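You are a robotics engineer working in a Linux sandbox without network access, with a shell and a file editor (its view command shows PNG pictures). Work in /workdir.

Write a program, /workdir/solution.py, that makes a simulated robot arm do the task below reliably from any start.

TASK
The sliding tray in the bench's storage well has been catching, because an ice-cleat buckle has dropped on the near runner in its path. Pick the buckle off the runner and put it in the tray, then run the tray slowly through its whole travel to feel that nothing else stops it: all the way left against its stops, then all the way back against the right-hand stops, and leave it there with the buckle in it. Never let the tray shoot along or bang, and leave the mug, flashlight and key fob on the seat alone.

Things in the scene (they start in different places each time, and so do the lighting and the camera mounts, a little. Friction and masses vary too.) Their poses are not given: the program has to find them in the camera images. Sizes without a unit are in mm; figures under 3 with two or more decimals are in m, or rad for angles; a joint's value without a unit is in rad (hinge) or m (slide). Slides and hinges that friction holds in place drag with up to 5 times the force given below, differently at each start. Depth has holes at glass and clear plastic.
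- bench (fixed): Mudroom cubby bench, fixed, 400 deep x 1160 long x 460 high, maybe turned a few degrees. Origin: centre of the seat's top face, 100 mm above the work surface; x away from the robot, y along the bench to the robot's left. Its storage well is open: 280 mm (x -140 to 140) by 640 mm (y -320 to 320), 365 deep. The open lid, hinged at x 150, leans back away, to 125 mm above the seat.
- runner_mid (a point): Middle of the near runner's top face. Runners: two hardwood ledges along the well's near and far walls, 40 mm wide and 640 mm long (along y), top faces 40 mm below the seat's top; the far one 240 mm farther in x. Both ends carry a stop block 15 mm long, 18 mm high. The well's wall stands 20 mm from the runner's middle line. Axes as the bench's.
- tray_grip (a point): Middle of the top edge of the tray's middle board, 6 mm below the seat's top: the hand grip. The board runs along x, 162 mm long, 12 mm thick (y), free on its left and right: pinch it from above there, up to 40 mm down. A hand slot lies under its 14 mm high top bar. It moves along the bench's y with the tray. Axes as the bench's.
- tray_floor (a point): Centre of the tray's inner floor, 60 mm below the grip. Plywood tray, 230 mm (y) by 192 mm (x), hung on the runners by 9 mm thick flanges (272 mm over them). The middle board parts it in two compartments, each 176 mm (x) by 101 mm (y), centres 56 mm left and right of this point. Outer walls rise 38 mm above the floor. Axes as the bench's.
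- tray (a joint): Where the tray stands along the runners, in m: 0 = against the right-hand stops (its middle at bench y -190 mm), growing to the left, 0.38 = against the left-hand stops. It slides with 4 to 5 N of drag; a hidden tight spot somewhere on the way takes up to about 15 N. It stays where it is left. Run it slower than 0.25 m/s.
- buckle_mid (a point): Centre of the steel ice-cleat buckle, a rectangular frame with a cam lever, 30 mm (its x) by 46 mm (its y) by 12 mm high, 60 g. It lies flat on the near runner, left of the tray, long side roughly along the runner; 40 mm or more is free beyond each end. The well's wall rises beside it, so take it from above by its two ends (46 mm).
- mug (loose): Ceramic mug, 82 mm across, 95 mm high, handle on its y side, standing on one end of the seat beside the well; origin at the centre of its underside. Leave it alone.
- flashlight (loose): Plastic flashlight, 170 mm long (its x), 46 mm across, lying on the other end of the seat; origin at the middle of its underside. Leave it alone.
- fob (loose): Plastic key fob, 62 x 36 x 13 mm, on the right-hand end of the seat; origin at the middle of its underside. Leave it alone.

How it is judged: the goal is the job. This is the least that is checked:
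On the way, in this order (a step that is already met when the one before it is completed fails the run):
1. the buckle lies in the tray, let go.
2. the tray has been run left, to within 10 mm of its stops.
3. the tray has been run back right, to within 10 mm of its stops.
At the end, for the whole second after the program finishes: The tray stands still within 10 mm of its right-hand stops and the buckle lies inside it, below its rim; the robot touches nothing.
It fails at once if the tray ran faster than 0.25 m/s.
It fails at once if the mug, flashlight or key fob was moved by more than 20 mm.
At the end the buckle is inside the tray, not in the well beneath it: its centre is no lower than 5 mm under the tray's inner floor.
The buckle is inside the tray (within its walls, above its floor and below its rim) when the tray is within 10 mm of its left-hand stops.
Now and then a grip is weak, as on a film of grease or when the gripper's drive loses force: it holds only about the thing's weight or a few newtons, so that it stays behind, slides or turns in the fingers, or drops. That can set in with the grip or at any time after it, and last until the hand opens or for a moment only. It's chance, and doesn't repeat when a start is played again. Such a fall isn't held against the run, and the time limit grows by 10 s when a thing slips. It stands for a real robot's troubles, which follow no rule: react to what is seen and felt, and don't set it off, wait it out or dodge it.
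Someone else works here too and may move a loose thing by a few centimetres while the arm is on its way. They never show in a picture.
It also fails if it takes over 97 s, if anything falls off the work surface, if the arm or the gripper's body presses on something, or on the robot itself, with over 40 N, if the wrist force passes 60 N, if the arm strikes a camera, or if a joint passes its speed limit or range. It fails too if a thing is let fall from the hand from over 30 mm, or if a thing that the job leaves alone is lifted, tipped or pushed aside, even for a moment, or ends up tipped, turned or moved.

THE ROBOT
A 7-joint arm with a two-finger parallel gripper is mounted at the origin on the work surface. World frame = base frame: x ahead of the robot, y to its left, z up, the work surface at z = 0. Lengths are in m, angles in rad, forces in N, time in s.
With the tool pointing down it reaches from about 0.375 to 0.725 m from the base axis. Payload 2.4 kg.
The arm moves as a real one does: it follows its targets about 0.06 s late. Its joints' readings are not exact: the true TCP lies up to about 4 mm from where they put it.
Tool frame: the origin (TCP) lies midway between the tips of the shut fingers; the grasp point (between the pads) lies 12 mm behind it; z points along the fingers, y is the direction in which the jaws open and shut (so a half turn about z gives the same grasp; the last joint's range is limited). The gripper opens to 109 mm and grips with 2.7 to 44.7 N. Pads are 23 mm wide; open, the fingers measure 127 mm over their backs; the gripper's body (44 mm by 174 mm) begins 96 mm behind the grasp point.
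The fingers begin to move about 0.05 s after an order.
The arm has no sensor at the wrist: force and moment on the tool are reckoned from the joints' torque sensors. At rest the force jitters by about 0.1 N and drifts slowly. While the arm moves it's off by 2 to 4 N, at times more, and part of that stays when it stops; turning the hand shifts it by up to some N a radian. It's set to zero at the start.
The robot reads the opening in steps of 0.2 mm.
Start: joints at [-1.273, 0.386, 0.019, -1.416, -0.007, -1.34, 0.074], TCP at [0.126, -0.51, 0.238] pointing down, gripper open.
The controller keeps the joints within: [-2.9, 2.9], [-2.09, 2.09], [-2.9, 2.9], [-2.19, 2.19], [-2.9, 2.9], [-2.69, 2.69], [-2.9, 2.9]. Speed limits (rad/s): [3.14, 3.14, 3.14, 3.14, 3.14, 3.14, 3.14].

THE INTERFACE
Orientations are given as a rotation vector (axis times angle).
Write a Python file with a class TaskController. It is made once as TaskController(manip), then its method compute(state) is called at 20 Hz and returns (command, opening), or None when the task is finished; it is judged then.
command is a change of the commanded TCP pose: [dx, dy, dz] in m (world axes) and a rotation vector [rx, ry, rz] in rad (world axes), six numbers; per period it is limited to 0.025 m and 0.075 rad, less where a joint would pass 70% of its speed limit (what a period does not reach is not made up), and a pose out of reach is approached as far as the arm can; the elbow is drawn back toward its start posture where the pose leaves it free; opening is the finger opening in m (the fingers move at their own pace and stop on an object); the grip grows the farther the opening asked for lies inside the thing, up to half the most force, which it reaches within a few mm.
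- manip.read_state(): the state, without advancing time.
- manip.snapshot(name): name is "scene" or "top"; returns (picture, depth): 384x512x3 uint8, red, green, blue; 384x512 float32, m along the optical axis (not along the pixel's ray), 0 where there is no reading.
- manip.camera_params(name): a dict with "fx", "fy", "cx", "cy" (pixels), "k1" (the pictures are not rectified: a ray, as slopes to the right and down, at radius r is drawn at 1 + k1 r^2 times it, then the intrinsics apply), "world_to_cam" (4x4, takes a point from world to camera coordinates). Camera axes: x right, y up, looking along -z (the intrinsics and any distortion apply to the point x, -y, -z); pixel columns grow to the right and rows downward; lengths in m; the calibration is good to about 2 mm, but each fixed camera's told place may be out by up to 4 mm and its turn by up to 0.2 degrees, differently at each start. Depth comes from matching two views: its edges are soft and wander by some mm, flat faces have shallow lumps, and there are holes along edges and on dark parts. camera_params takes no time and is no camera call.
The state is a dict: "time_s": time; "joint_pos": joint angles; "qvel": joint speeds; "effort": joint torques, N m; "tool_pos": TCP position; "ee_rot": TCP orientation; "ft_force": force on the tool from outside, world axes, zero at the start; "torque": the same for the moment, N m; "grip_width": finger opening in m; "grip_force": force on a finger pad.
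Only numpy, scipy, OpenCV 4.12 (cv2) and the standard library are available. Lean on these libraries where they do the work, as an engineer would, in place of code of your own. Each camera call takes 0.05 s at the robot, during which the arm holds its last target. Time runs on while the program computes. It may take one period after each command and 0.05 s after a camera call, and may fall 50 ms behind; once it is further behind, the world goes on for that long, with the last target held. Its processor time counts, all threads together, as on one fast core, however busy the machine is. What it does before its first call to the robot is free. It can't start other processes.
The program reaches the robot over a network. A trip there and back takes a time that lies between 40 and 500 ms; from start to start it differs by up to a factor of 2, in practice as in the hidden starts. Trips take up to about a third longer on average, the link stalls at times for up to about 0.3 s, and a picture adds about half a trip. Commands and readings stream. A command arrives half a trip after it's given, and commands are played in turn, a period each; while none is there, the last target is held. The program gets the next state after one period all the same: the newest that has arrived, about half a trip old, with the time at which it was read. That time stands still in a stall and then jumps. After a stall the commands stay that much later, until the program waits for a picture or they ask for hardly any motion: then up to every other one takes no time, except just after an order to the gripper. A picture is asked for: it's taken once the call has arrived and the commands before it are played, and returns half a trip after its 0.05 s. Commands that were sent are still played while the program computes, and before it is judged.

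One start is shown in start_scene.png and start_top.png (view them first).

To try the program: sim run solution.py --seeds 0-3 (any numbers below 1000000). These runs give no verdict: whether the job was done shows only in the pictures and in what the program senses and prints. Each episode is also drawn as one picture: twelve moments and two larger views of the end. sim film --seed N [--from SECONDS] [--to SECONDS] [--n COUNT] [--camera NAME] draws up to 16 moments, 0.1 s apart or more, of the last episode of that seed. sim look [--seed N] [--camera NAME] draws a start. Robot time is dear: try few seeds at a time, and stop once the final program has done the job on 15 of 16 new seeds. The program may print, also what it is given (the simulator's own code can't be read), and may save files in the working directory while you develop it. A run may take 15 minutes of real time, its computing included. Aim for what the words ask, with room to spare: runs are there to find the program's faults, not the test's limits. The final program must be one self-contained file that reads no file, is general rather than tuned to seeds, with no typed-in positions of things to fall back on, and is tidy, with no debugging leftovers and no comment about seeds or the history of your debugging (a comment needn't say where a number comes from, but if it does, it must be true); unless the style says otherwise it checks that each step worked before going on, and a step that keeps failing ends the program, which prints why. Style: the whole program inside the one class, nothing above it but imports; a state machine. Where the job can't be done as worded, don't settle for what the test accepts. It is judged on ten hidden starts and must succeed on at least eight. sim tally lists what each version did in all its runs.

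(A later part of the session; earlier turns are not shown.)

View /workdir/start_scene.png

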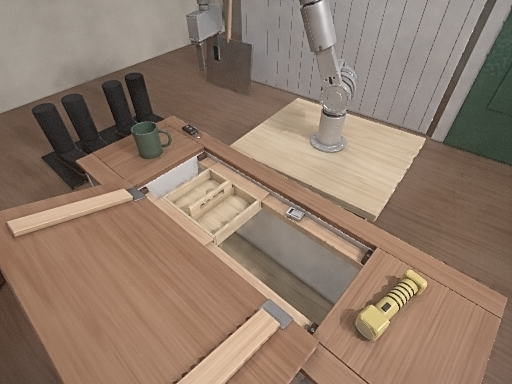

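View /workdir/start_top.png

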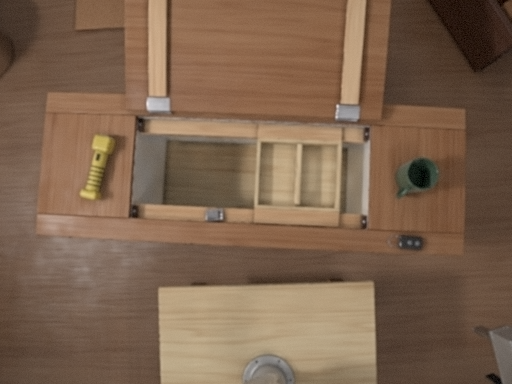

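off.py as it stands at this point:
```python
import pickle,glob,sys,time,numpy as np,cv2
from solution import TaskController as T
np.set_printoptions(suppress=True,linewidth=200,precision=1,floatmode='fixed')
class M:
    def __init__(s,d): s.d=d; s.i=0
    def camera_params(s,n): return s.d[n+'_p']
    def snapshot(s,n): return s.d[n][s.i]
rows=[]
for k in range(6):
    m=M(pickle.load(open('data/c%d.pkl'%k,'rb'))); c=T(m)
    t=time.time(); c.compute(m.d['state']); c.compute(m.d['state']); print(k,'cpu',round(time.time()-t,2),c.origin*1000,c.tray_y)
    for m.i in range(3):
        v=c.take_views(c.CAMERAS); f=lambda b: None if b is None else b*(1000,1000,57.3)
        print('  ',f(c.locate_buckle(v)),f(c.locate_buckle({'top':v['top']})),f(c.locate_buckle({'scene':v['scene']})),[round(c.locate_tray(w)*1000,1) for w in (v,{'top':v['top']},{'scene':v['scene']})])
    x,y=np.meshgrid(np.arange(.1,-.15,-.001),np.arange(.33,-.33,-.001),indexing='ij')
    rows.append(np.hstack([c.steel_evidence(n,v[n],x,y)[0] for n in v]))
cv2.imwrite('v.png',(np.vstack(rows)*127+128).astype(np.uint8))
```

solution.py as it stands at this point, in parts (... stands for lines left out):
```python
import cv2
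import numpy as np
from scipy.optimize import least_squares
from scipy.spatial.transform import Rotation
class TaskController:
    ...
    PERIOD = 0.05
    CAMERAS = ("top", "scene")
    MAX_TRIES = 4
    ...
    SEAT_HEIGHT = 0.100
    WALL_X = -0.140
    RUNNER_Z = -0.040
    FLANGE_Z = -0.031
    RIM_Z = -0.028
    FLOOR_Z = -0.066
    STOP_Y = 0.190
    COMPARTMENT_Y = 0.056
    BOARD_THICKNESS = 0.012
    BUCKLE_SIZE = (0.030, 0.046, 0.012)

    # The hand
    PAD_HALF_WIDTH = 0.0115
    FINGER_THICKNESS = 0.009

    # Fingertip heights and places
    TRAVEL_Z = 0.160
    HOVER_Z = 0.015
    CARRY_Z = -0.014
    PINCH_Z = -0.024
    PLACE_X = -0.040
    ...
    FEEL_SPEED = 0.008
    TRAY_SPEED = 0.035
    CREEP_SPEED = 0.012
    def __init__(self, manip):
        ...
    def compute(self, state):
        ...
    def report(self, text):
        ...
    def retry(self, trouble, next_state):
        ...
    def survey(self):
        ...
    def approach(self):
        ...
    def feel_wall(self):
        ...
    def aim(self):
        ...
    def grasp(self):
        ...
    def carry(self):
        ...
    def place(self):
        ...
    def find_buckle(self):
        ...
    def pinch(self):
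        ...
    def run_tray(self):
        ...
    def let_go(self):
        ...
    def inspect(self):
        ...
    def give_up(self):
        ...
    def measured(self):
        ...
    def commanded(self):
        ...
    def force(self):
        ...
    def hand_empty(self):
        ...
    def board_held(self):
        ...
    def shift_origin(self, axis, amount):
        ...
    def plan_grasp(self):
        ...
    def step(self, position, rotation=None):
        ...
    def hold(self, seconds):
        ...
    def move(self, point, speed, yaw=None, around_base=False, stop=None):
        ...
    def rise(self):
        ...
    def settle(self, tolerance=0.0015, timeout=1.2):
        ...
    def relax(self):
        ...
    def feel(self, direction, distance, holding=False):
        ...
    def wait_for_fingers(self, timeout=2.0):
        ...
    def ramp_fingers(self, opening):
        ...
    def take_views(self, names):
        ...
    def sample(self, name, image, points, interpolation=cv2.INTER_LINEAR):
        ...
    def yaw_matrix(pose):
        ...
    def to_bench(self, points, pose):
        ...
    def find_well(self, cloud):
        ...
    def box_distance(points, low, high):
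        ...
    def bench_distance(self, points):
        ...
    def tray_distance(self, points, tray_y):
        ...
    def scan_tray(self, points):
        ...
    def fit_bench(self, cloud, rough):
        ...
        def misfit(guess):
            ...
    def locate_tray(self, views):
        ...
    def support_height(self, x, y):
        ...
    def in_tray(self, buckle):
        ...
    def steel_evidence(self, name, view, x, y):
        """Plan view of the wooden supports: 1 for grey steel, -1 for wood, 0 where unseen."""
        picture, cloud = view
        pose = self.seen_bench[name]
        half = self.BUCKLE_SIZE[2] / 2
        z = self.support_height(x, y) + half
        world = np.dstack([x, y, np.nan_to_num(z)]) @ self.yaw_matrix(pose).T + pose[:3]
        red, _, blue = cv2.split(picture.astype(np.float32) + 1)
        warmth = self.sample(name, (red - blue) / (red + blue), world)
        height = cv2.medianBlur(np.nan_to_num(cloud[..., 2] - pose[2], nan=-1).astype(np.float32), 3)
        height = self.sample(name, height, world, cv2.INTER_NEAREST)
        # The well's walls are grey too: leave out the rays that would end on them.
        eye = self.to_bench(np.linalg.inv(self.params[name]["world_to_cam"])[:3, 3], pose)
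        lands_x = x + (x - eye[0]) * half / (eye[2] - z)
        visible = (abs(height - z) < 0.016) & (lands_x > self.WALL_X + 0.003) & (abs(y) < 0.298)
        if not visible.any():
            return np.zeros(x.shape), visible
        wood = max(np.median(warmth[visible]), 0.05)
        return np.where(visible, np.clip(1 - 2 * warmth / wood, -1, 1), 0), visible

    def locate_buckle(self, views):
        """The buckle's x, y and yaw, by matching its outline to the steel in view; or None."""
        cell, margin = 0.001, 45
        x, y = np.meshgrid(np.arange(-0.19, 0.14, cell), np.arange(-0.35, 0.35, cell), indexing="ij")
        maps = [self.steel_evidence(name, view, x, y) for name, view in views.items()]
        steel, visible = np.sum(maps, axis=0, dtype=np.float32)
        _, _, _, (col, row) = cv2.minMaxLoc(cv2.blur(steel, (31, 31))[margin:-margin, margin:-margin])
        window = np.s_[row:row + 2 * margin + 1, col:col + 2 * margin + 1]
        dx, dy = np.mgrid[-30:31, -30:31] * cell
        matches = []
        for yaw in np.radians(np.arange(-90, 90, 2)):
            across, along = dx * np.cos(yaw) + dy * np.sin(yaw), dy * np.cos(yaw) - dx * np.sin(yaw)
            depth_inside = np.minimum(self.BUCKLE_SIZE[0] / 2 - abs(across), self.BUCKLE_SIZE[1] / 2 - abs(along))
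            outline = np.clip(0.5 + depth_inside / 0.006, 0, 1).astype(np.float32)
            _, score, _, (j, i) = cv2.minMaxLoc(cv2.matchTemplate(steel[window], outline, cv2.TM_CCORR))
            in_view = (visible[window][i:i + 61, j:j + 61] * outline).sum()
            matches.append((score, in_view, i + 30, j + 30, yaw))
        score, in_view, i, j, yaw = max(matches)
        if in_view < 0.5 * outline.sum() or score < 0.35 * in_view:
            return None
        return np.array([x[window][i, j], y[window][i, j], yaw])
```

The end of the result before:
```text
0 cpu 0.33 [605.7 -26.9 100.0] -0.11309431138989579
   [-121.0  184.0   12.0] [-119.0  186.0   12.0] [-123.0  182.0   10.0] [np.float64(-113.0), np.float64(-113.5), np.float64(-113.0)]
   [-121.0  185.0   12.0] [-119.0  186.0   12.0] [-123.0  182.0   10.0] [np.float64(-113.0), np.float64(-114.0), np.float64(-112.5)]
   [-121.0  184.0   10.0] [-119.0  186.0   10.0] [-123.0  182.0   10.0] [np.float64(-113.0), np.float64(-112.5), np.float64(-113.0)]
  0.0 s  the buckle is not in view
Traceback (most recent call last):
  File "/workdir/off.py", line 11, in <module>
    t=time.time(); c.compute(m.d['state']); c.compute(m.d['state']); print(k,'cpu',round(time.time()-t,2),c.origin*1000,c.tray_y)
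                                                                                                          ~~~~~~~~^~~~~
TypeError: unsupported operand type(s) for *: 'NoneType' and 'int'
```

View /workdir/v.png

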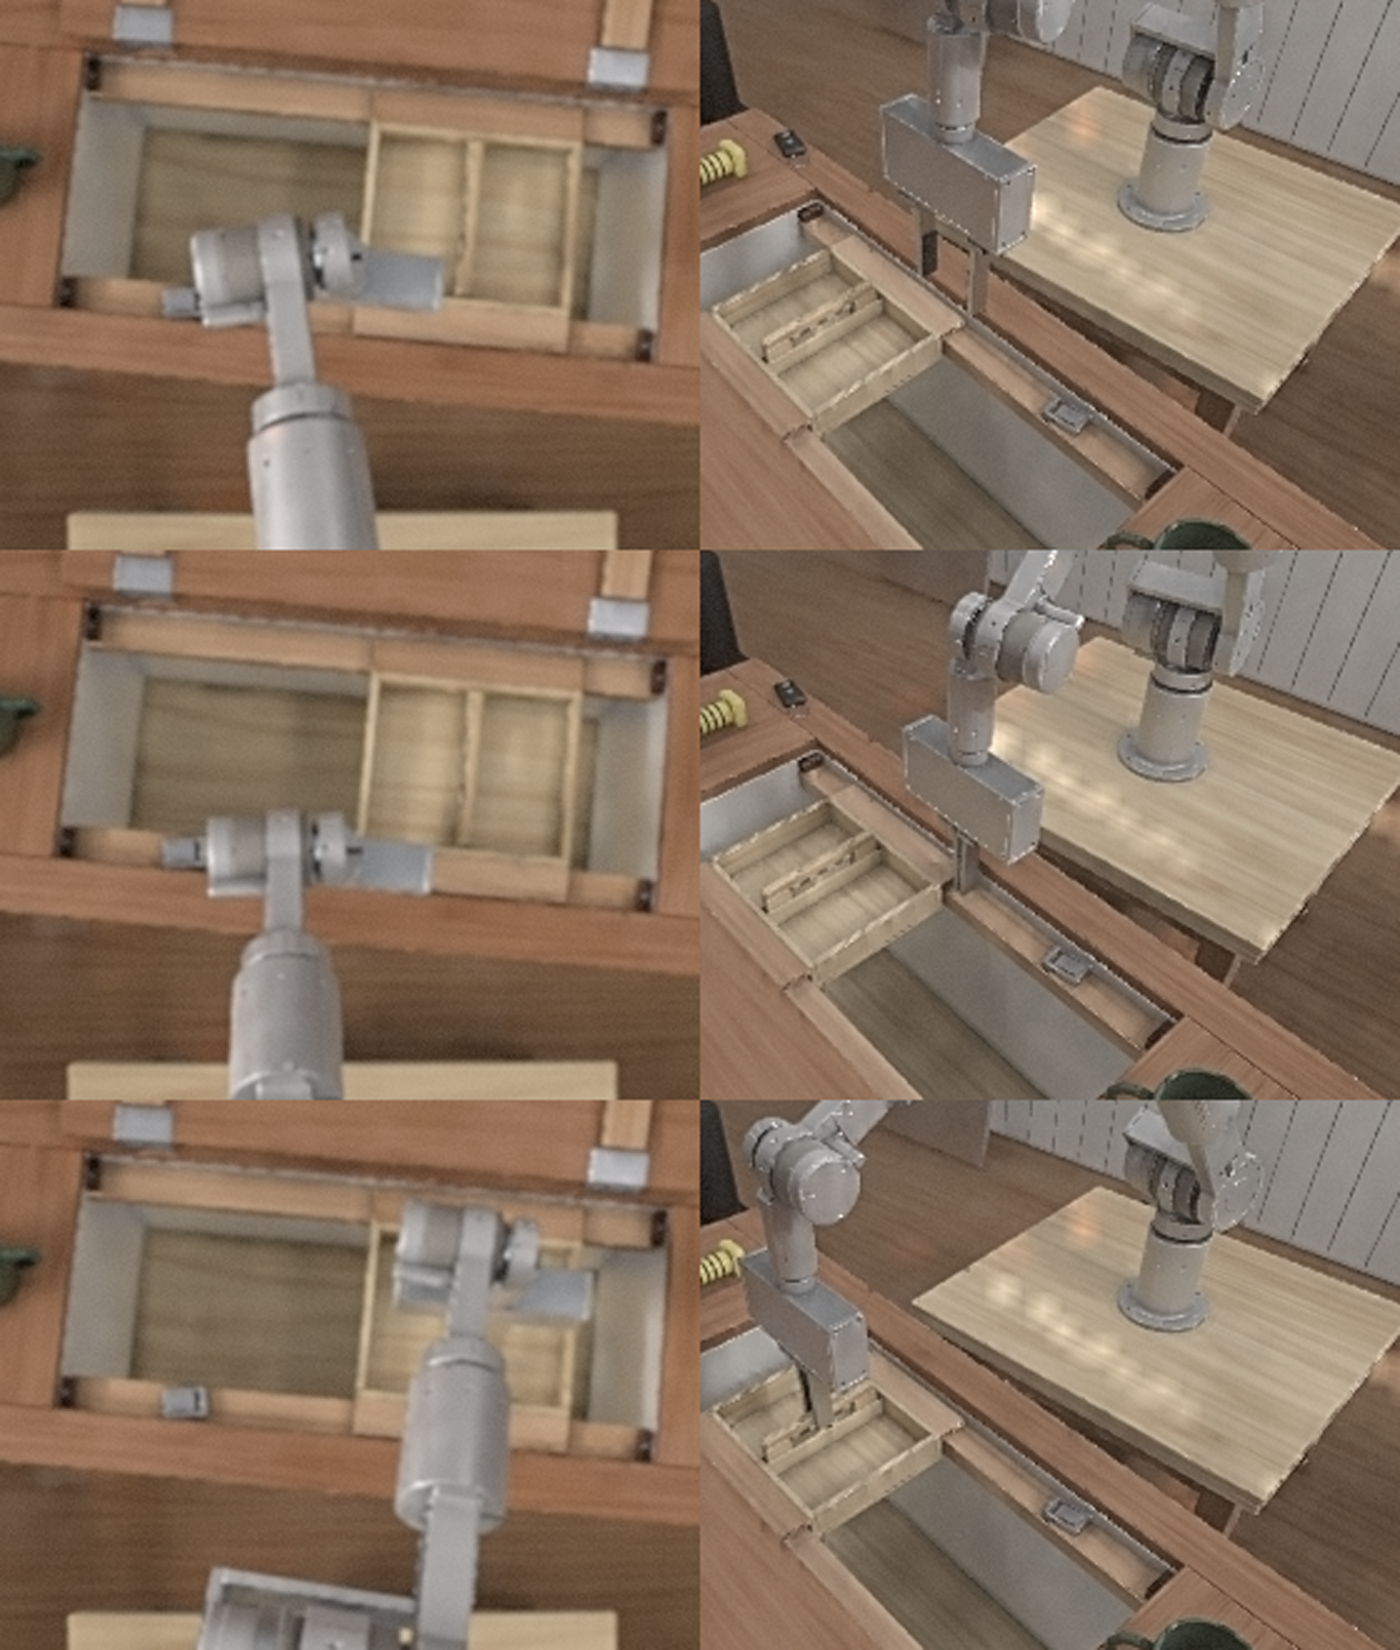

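```bash
cd /workdir; sed -i 's/c.origin\*1000,c.tray_y/c.origin,c.tray_y/; s/\[round(c.locate_tray(w)\*1000,1) for w in (v,{.top.:v\[.top.\]},{.scene.:v\[.scene.\]})\]/np.array([c.locate_tray(w)*1000 for w in (v,{"top":v["top"]},{"scene":v["scene"]})])/' off.py; python3 off.py
```

View /workdir/v.png

```text
0 cpu 0.31 [ 0.6 -0.0  0.1] -0.11309431138989579
   [-121.0  184.0   12.0] [-119.0  186.0   12.0] [-123.0  182.0   10.0] [-113.0 -113.5 -113.0]
   [-121.0  185.0   12.0] [-119.0  186.0   12.0] [-123.0  182.0   10.0] [-113.0 -114.0 -112.5]
   [-121.0  184.0   10.0] [-119.0  186.0   10.0] [-123.0  182.0   10.0] [-113.0 -112.5 -113.0]
  0.0 s  the buckle is not in view
1 cpu 0.25 None -0.16509337899032692
   None [-119.0  110.0  -14.0] None [-165.0 -165.0 -165.0]
   None [-119.0  110.0  -14.0] None [-165.0 -165.0 -165.0]
   None [-119.0  110.0  -14.0] None [-165.5 -165.5 -165.5]
2 cpu 0.3 [ 0.6 -0.0  0.1] -0.12902170104214522
   [-125.0   96.0    0.0] [-122.0   98.0   16.0] [-126.0   93.0    0.0] [-128.5 -128.0 -128.5]
   [-125.0   96.0    0.0] [-123.0   98.0    0.0] [-126.0   93.0    0.0] [-129.0 -127.5 -129.0]
   [-125.0   96.0    0.0] [-120.0   98.0   -4.0] [-126.0   93.0    0.0] [-128.5 -127.0 -129.0]
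3 cpu 0.23 [0.6 0.1 0.1] -0.14874989012289805
   [-121.0  142.0  -14.0] [-117.0  144.0  -10.0] [-123.0  141.0  -14.0] [-148.0 -149.5 -148.0]
   [-121.0  142.0  -14.0] [-117.0  144.0  -10.0] [-123.0  141.0  -14.0] [-148.5 -150.5 -148.0]
   [-121.0  142.0  -14.0] [-118.0  144.0   -8.0] [-123.0  141.0  -14.0] [-148.5 -149.5 -148.5]
4 cpu 0.3 [0.6 0.0 0.1] -0.16730090008277038
   [-122.0   94.0   14.0] [-117.0   95.0   14.0] [-124.0   92.0    8.0] [-167.0 -166.5 -167.5]
   [-122.0   94.0   14.0] [-116.0   95.0    6.0] [-124.0   92.0    8.0] [-167.5 -165.5 -167.5]
   [-121.0   94.0   14.0] [-116.0   95.0    4.0] [-124.0   92.0    8.0] [-167.5 -165.0 -167.5]
5 cpu 0.24 [0.6 0.0 0.1] -0.12814104318055683
   [-121.0  112.0    0.0] [-117.0  113.0    0.0] [-123.0  110.0    0.0] [-128.0 -125.5 -128.5]
   [-120.0  112.0    0.0] [-117.0  113.0    0.0] [-123.0  110.0    0.0] [-128.5 -127.5 -128.5]
   [-121.0  112.0    0.0] [-117.0  113.0    0.0] [-123.0  110.0    0.0] [-129.0 -128.5 -128.5]
```

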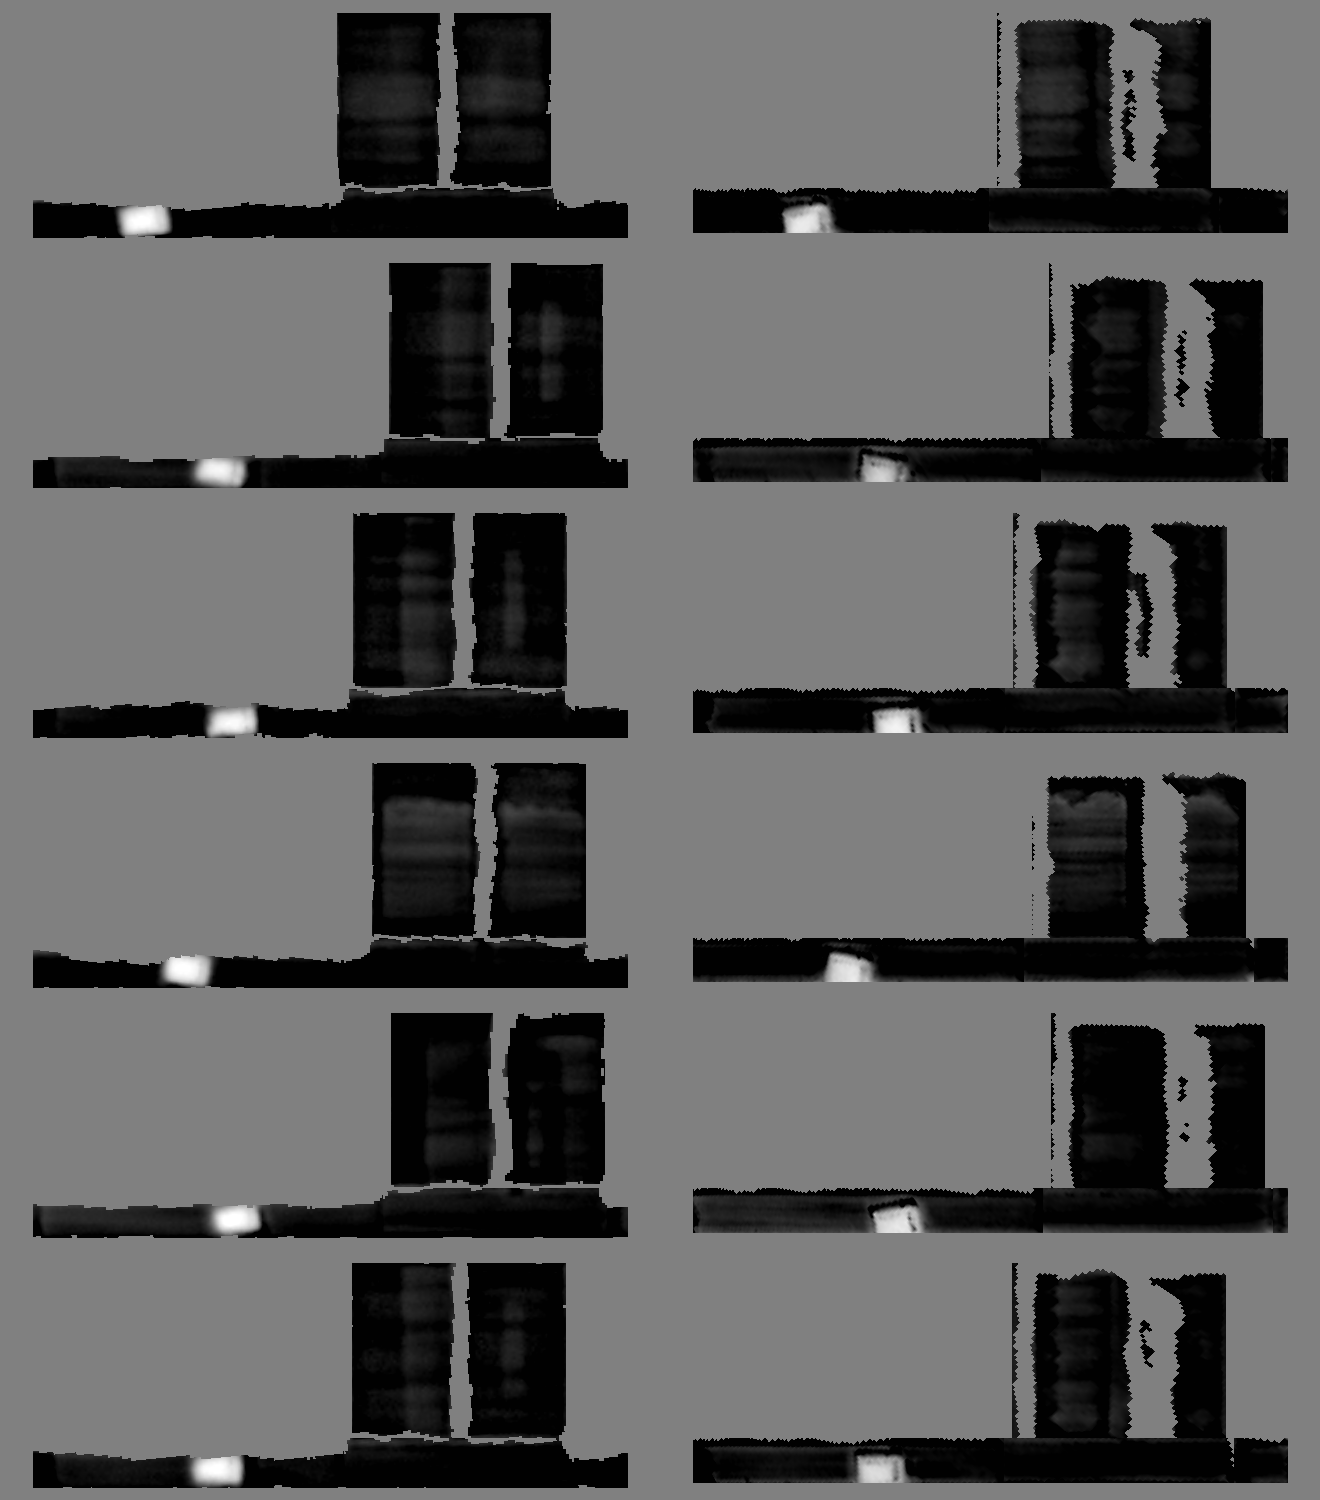

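```bash
cd /workdir; python3 - <<'E'
s=open('solution.py').read()
a=s.index('        half = self.BUCKLE_SIZE[2] / 2'); b=s.index('    def locate_buckle')
s=s[:a]+'''        ground = self.support_height(x, y)
        z = ground + self.BUCKLE_FACE
        world = np.dstack([x, y, np.nan_to_num(z)]) @ self.yaw_matrix(pose).T + pose[:3]
        red, _, blue = cv2.split(picture.astype(np.float32) + 1)
        warmth = self.sample(name, (red - blue) / (red + blue), world)
        height = np.nan_to_num(cloud[..., 2] - pose[2], nan=-1).astype(np.float32)
        height = self.sample(name, cv2.dilate(height, np.ones((3, 3))), world, cv2.INTER_NEAREST)
        # The arm and the well's walls are grey too: leave out the rays that end on them.
        eye = self.to_bench(np.linalg.inv(self.params[name]["world_to_cam"])[:3, 3], pose)
        lands_x = x + (x - eye[0]) * self.BUCKLE_FACE / (eye[2] - z)
        visible = (height < ground + 0.030) & (lands_x > self.WALL_X + 0.002) & (abs(y) < 0.298)
        if not visible.any():
            return np.zeros(x.shape), visible
        wood = max(np.median(warmth[visible]), 0.05)
        steel = np.clip(1 - 2 * warmth / wood, -1, np.where(height > ground - 0.015, 1, 0))
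        return np.where(visible, steel, 0), visible

'''+s[b:]
s=s.replace("BUCKLE_SIZE = (0.030, 0.046, 0.012)","BUCKLE_SIZE = (0.030, 0.046)\n    BUCKLE_FACE = 0.010             # height of the grey top face that the cameras see")
s=s.replace("if in_view < 0.5 * outline.sum() or score < 0.35 * in_view:","if in_view < 0.4 * outline.sum() or score < 0.15 * in_view:")
open('solution.py','w').write(s)
E
python3 off.py
```

View /workdir/v.png

```text
0 cpu 0.61 [ 0.6 -0.0  0.1] -0.11309431138989579
   [-120.0  185.0   10.0] [-120.0  186.0   12.0] [-121.0  184.0   10.0] [-113.0 -113.5 -113.0]
   [-120.0  185.0   10.0] [-119.0  185.0   10.0] [-121.0  184.0   10.0] [-113.0 -114.0 -112.5]
   [-120.0  185.0   10.0] [-120.0  185.0   12.0] [-121.0  184.0   10.0] [-113.0 -112.5 -113.0]
1 cpu 0.37 [ 0.6 -0.0  0.1] -0.16509337899032692
   [-123.0  109.0  -16.0] [-120.0  110.0  -12.0] [-133.0  112.0  -90.0] [-165.0 -165.0 -165.0]
   [-123.0  109.0  -16.0] [-120.0  110.0  -12.0] [-132.0  114.0   84.0] [-165.0 -165.0 -165.0]
   [-123.0  109.0  -16.0] [-120.0  110.0  -12.0] [-132.0  113.0   86.0] [-165.5 -165.5 -165.5]
2 cpu 0.53 [ 0.6 -0.0  0.1] -0.12902170104214522
   [-123.0   96.0    0.0] [-122.0   98.0    0.0] [-123.0   95.0    0.0] [-128.5 -128.0 -128.5]
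   [-123.0   96.0    0.0] [-123.0   98.0    0.0] [-123.0   95.0    0.0] [-129.0 -127.5 -129.0]
   [-123.0   96.0    0.0] [-121.0   97.0    0.0] [-123.0   95.0    0.0] [-128.5 -127.0 -129.0]
3 cpu 0.41 [0.6 0.1 0.1] -0.14874989012289805
   [-119.0  142.0  -12.0] [-118.0  143.0  -12.0] [-120.0  142.0  -14.0] [-148.0 -149.5 -148.0]
   [-119.0  142.0  -14.0] [-118.0  143.0  -12.0] [-120.0  142.0  -14.0] [-148.5 -150.5 -148.0]
   [-119.0  142.0  -12.0] [-118.0  143.0  -12.0] [-120.0  142.0  -14.0] [-148.5 -149.5 -148.5]
4 cpu 0.42 [0.6 0.0 0.1] -0.16730090008277038
   [-120.0   94.0   12.0] [-118.0   95.0   14.0] [-122.0   94.0    8.0] [-167.0 -166.5 -167.5]
   [-120.0   94.0   12.0] [-118.0   94.0   16.0] [-122.0   94.0    8.0] [-167.5 -165.5 -167.5]
   [-120.0   94.0   12.0] [-117.0   94.0    8.0] [-122.0   94.0    8.0] [-167.5 -165.0 -167.5]
5 cpu 0.37 [0.6 0.0 0.1] -0.12814104318055683
   [-119.0  112.0    0.0] [-118.0  112.0    0.0] [-120.0  112.0    0.0] [-128.0 -125.5 -128.5]
   [-119.0  112.0    0.0] [-118.0  112.0    0.0] [-120.0  112.0    0.0] [-128.5 -127.5 -128.5]
   [-119.0  112.0    0.0] [-118.0  112.0    0.0] [-120.0  112.0    0.0] [-129.0 -128.5 -128.5]
```

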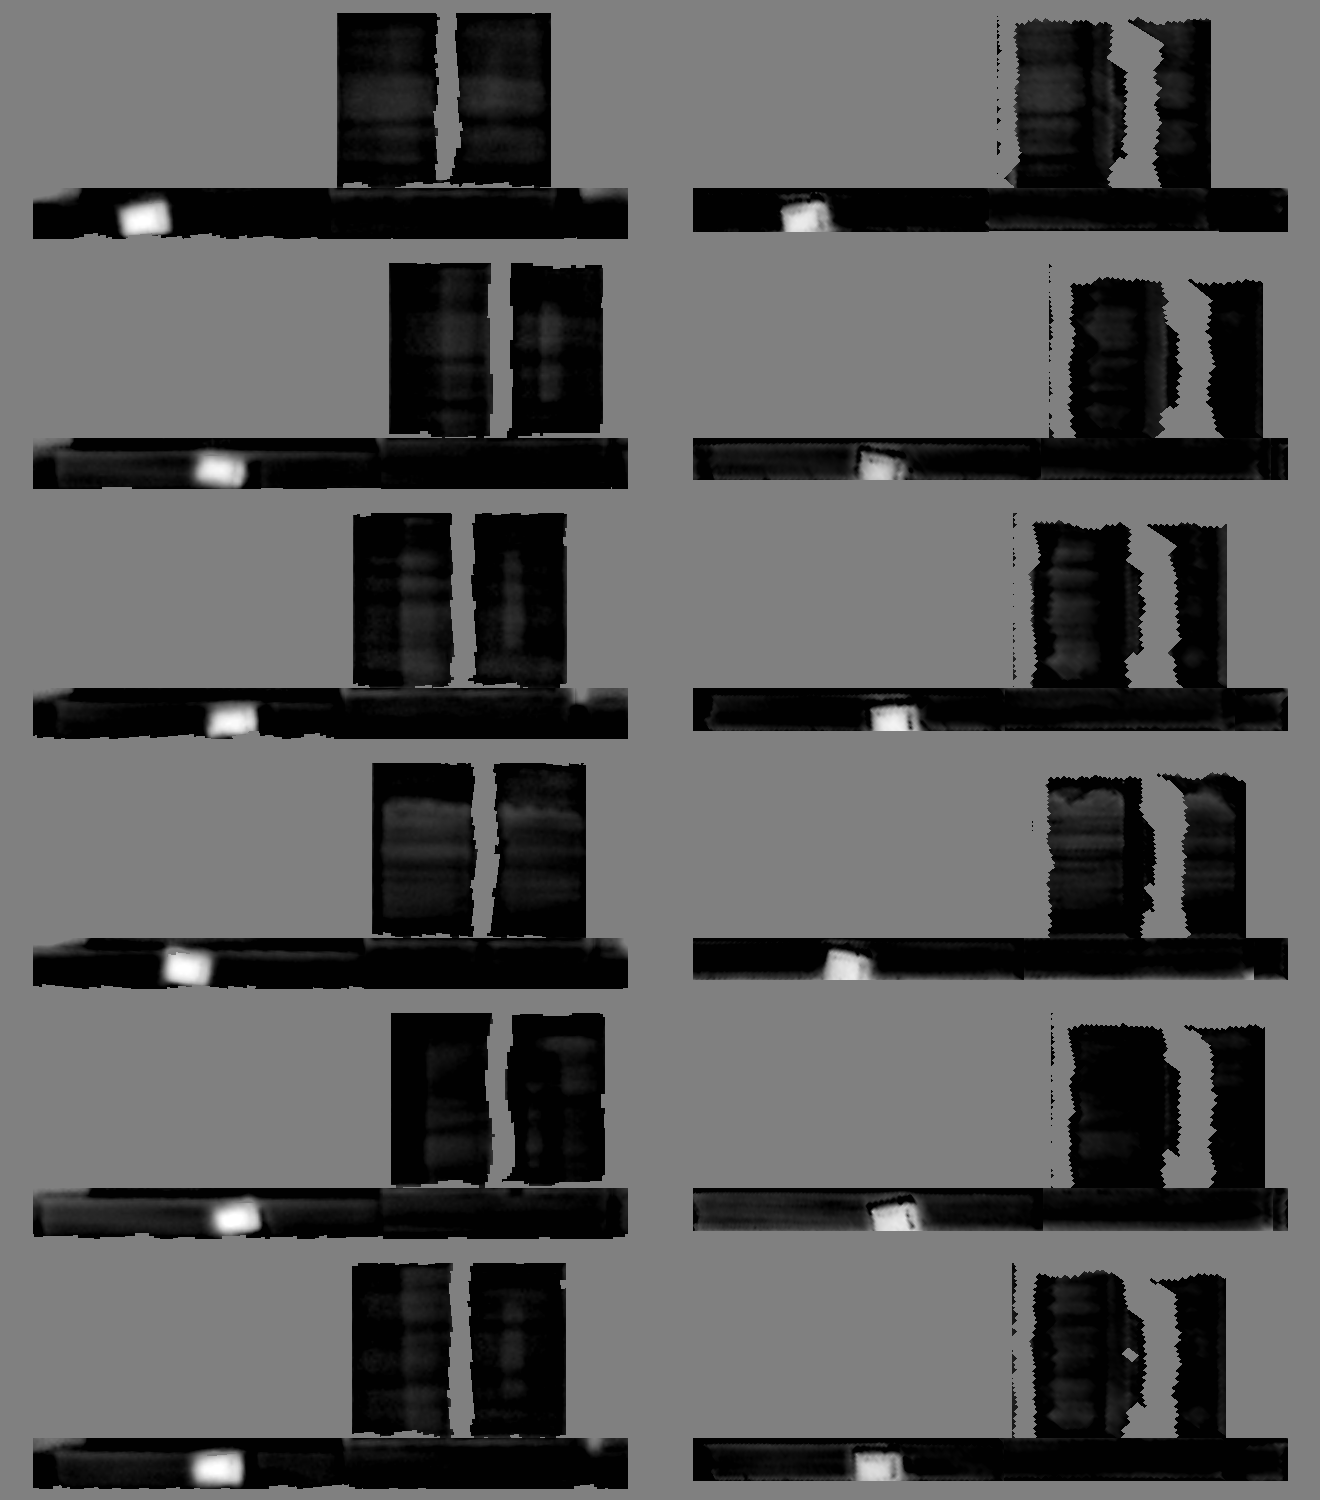

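```bash
cd /workdir; python3 - <<'E'
s=open('solution.py').read()
s=s.replace("""        steel, visible = np.sum(maps, axis=0, dtype=np.float32)
""","""        steel, visible = np.sum(maps, axis=0, dtype=np.float32)
        steel[x < self.WALL_X] = -len(views)
""")
s=s.replace("np.clip(1 - 2 * warmth / wood, -1,","np.clip(1.2 - 2.2 * warmth / wood, -1,")
open('solution.py','w').write(s)
E
python3 off.py
cat > wrap.txt <<'E'


import pickle, time
_Base = TaskController
class _Spy:
    def __init__(s, m): s.m = m; s.pics = []
    def camera_params(s, n): return s.m.camera_params(n)
    def read_state(s): return s.m.read_state()
    def snapshot(s, n):
        r = s.m.snapshot(n); s.pics.append((n, r)); return r
class TaskController(_Base):
    def __init__(s, m):
        super().__init__(_Spy(m)); s._log = []; s._name = None
    def compute(s, st):
        r = super().compute(st)
        if s._name is None:
            s._name = 'logs/r%d.pkl' % (time.time() * 1000 % 1e8); print(s._name); s._f = open(s._name, 'wb')
        rec = dict(tag=s.steps.__name__, st=st, target=s.target, op=s.opening, origin=s.origin, yaw=None if s.axes is None else s.axes.as_rotvec()[2])
        if s.manip.pics:
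            rec.update(pics=s.manip.pics, params=s.params, seen=s.seen_bench, tray_y=s.tray_y); s.manip.pics = []
        pickle.dump(rec, s._f); s._f.flush()
        return r
E
cat > lg.py <<'E'
import pickle,sys,numpy as np,cv2
from scipy.spatial.transform import Rotation as R
np.set_printoptions(suppress=True,linewidth=200,precision=1,floatmode='fixed')
def load(n):
    f=open(n,'rb'); L=[]
    while True:
        try: L.append(pickle.load(f))
        except EOFError: return L
def table(n):
    L=[r for r in load(n) if r['target'] is not None]
    Ri=R.from_rotvec([0,0,L[0]['yaw']]).inv()
    return dict(tag=np.array([r['tag'] for r in L]),t=np.array([r['st']['time_s'] for r in L]),
      c=Ri.apply([r['target']-r['origin'] for r in L])*1000,p=Ri.apply([r['st']['tool_pos']-r['origin'] for r in L])*1000,
      w=Ri.apply([r['st']['tool_pos'] for r in L])*1000,
      f=Ri.apply([r['st']['ft_force'] for r in L]),op=np.array([r['op'] for r in L])*1000,gw=np.array([r['st']['grip_width'] for r in L])*1000,gf=np.array([r['st']['grip_force'] for r in L]),
      q=np.array([r['st']['joint_pos'] for r in L]),qv=np.array([r['st']['qvel'] for r in L]))
def vel(T):
    v=np.zeros(len(T['t'])); dt=np.diff(T['t']); v[1:]=np.diff(T['w'][:,1])/np.maximum(dt,1e-3); return v
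def plot(T,W=1500,H=420):
    im=np.full((H,W,3),255,np.uint8); t=T['t']; m=np.isin(T['tag'],['pinch','run_tray','let_go','regrip'])
    if not m.any(): return im
    t0,t1=t[m][0],t[m][-1]
    for k in range(-4,5): cv2.line(im,(0,H//2-k*50),(W,H//2-k*50),(220,220,220))
    for s in range(int(t0)+1,int(t1)+1):
        u=int((s-t0)/(t1-t0)*W); cv2.line(im,(u,0),(u,H),(238,238,238)); cv2.putText(im,str(s),(u,H-4),0,.35,(0,0,0))
    for y,c in ((T['p'][:,1],(0,0,0)),(vel(T),(0,0,255)),(T['f'][:,1]*5,(255,0,0)),(T['f'][:,0]*5,(0,200,200)),(T['f'][:,2]*5,(200,200,0)),(T['c'][:,1]-T['p'][:,1],(0,160,0)),(T['gw'],(255,0,255))):
        cv2.polylines(im,[np.c_[(t-t0)/(t1-t0)*W,H/2-y][(t>=t0)&(t<=t1)].astype(np.int32)],False,c,1,cv2.LINE_AA)
    return im
if __name__=='__main__':
    if sys.argv[1]=='plot':
        cv2.imwrite('v.png',np.vstack([plot(table(n)) for n in sys.argv[2:]]))
    else:
        T=table(sys.argv[1]); a,b,k=map(float,sys.argv[2:5]); v=vel(T)
        for i in range(0,len(v),int(k)):
            if a<=T['t'][i]<=b: print(T['tag'][i],'%.2f'%T['t'][i],T['c'][i],T['p'][i],T['f'][i],'v %.0f op %.1f %.1f %.1f'%(v[i],T['op'][i],T['gw'][i],T['gf'][i]))
E
cat solution.py wrap.txt > dev.py; sim run dev.py --seeds 0-1
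```

```text
0 cpu 0.59 [ 0.6 -0.0  0.1] -0.11309431138989579
   [-120.0  185.0   10.0] [-120.0  186.0   10.0] [-120.0  184.0    8.0] [-113.0 -113.5 -113.0]
   [-120.0  185.0   10.0] [-119.0  185.0   10.0] [-120.0  184.0    8.0] [-113.0 -114.0 -112.5]
   [-120.0  185.0   10.0] [-120.0  185.0   10.0] [-120.0  184.0    8.0] [-113.0 -112.5 -113.0]
1 cpu 0.39 [ 0.6 -0.0  0.1] -0.16509337899032692
   [-121.0  109.0  -10.0] [-120.0  110.0  -10.0] [-123.0  108.0   -8.0] [-165.0 -165.0 -165.0]
   [-121.0  109.0  -10.0] [-120.0  110.0  -10.0] [-123.0  108.0   -8.0] [-165.0 -165.0 -165.0]
   [-121.0  109.0  -10.0] [-120.0  110.0  -10.0] [-123.0  108.0   -6.0] [-165.5 -165.5 -165.5]
2 cpu 0.35 [ 0.6 -0.0  0.1] -0.12902170104214522
   [-122.0   96.0    0.0] [-122.0   98.0    0.0] [-123.0   95.0    0.0] [-128.5 -128.0 -128.5]
   [-122.0   96.0    0.0] [-122.0   98.0    0.0] [-123.0   95.0    0.0] [-129.0 -127.5 -129.0]
   [-122.0   96.0    0.0] [-121.0   97.0    0.0] [-123.0   95.0    0.0] [-128.5 -127.0 -129.0]
3 cpu 0.27 [0.6 0.1 0.1] -0.14874989012289805
   [-119.0  142.0  -12.0] [-118.0  143.0  -10.0] [-119.0  142.0  -12.0] [-148.0 -149.5 -148.0]
   [-119.0  142.0  -12.0] [-118.0  143.0  -12.0] [-119.0  142.0  -12.0] [-148.5 -150.5 -148.0]
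   [-119.0  142.0  -12.0] [-118.0  143.0  -10.0] [-119.0  142.0  -12.0] [-148.5 -149.5 -148.5]
4 cpu 0.28 [0.6 0.0 0.1] -0.16730090008277038
   [-119.0   94.0   10.0] [-118.0   95.0   14.0] [-121.0   94.0    8.0] [-167.0 -166.5 -167.5]
   [-119.0   94.0   10.0] [-117.0   94.0   10.0] [-121.0   94.0    8.0] [-167.5 -165.5 -167.5]
   [-119.0   94.0   10.0] [-117.0   94.0    8.0] [-121.0   94.0    8.0] [-167.5 -165.0 -167.5]
5 cpu 0.27 [0.6 0.0 0.1] -0.12814104318055683
   [-119.0  112.0    0.0] [-118.0  112.0    0.0] [-120.0  112.0    0.0] [-128.0 -125.5 -128.5]
   [-119.0  112.0    0.0] [-118.0  112.0    0.0] [-120.0  112.0    0.0] [-128.5 -127.5 -128.5]
   [-119.0  112.0    0.0] [-118.0  112.0    0.0] [-120.0  112.0    0.0] [-129.0 -128.5 -128.5]
seed 0: stopped at 14.17 s: the force at the wrist passed 60 N (14.17 s, 0.19 s of it while the program computed)
  peaks (forces smoothed over 0.04 s; joint_speed as a share of its limit): {'wrist_N': 61.72, 'joint_speed': 0.6}
  printed:
    logs/r15465617.pkl
      0.8 s  tray at y -0.113, buckle at [-0.12   0.185  0.175]
      6.5 s  the fingers came down on the seat
      9.0 s  the fingers came down on the seat
     12.2 s  wall felt -18.9 mm from where it was seen
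seed 1: stopped at 5.25 s: the force at the wrist passed 60 N (5.25 s, 0.17 s of it while the program computed)
  peaks (forces smoothed over 0.04 s; joint_speed as a share of its limit): {'wrist_N': 60.09, 'joint_speed': 0.25}
  printed:
    logs/r15465428.pkl
      1.0 s  tray at y -0.149, buckle at [-0.119  0.142 -0.209]
seed 0 drawn, picture: /workdir/pics/film_9_0.png
seed 1 drawn, picture: /workdir/pics/film_9_1.png
2 run
```

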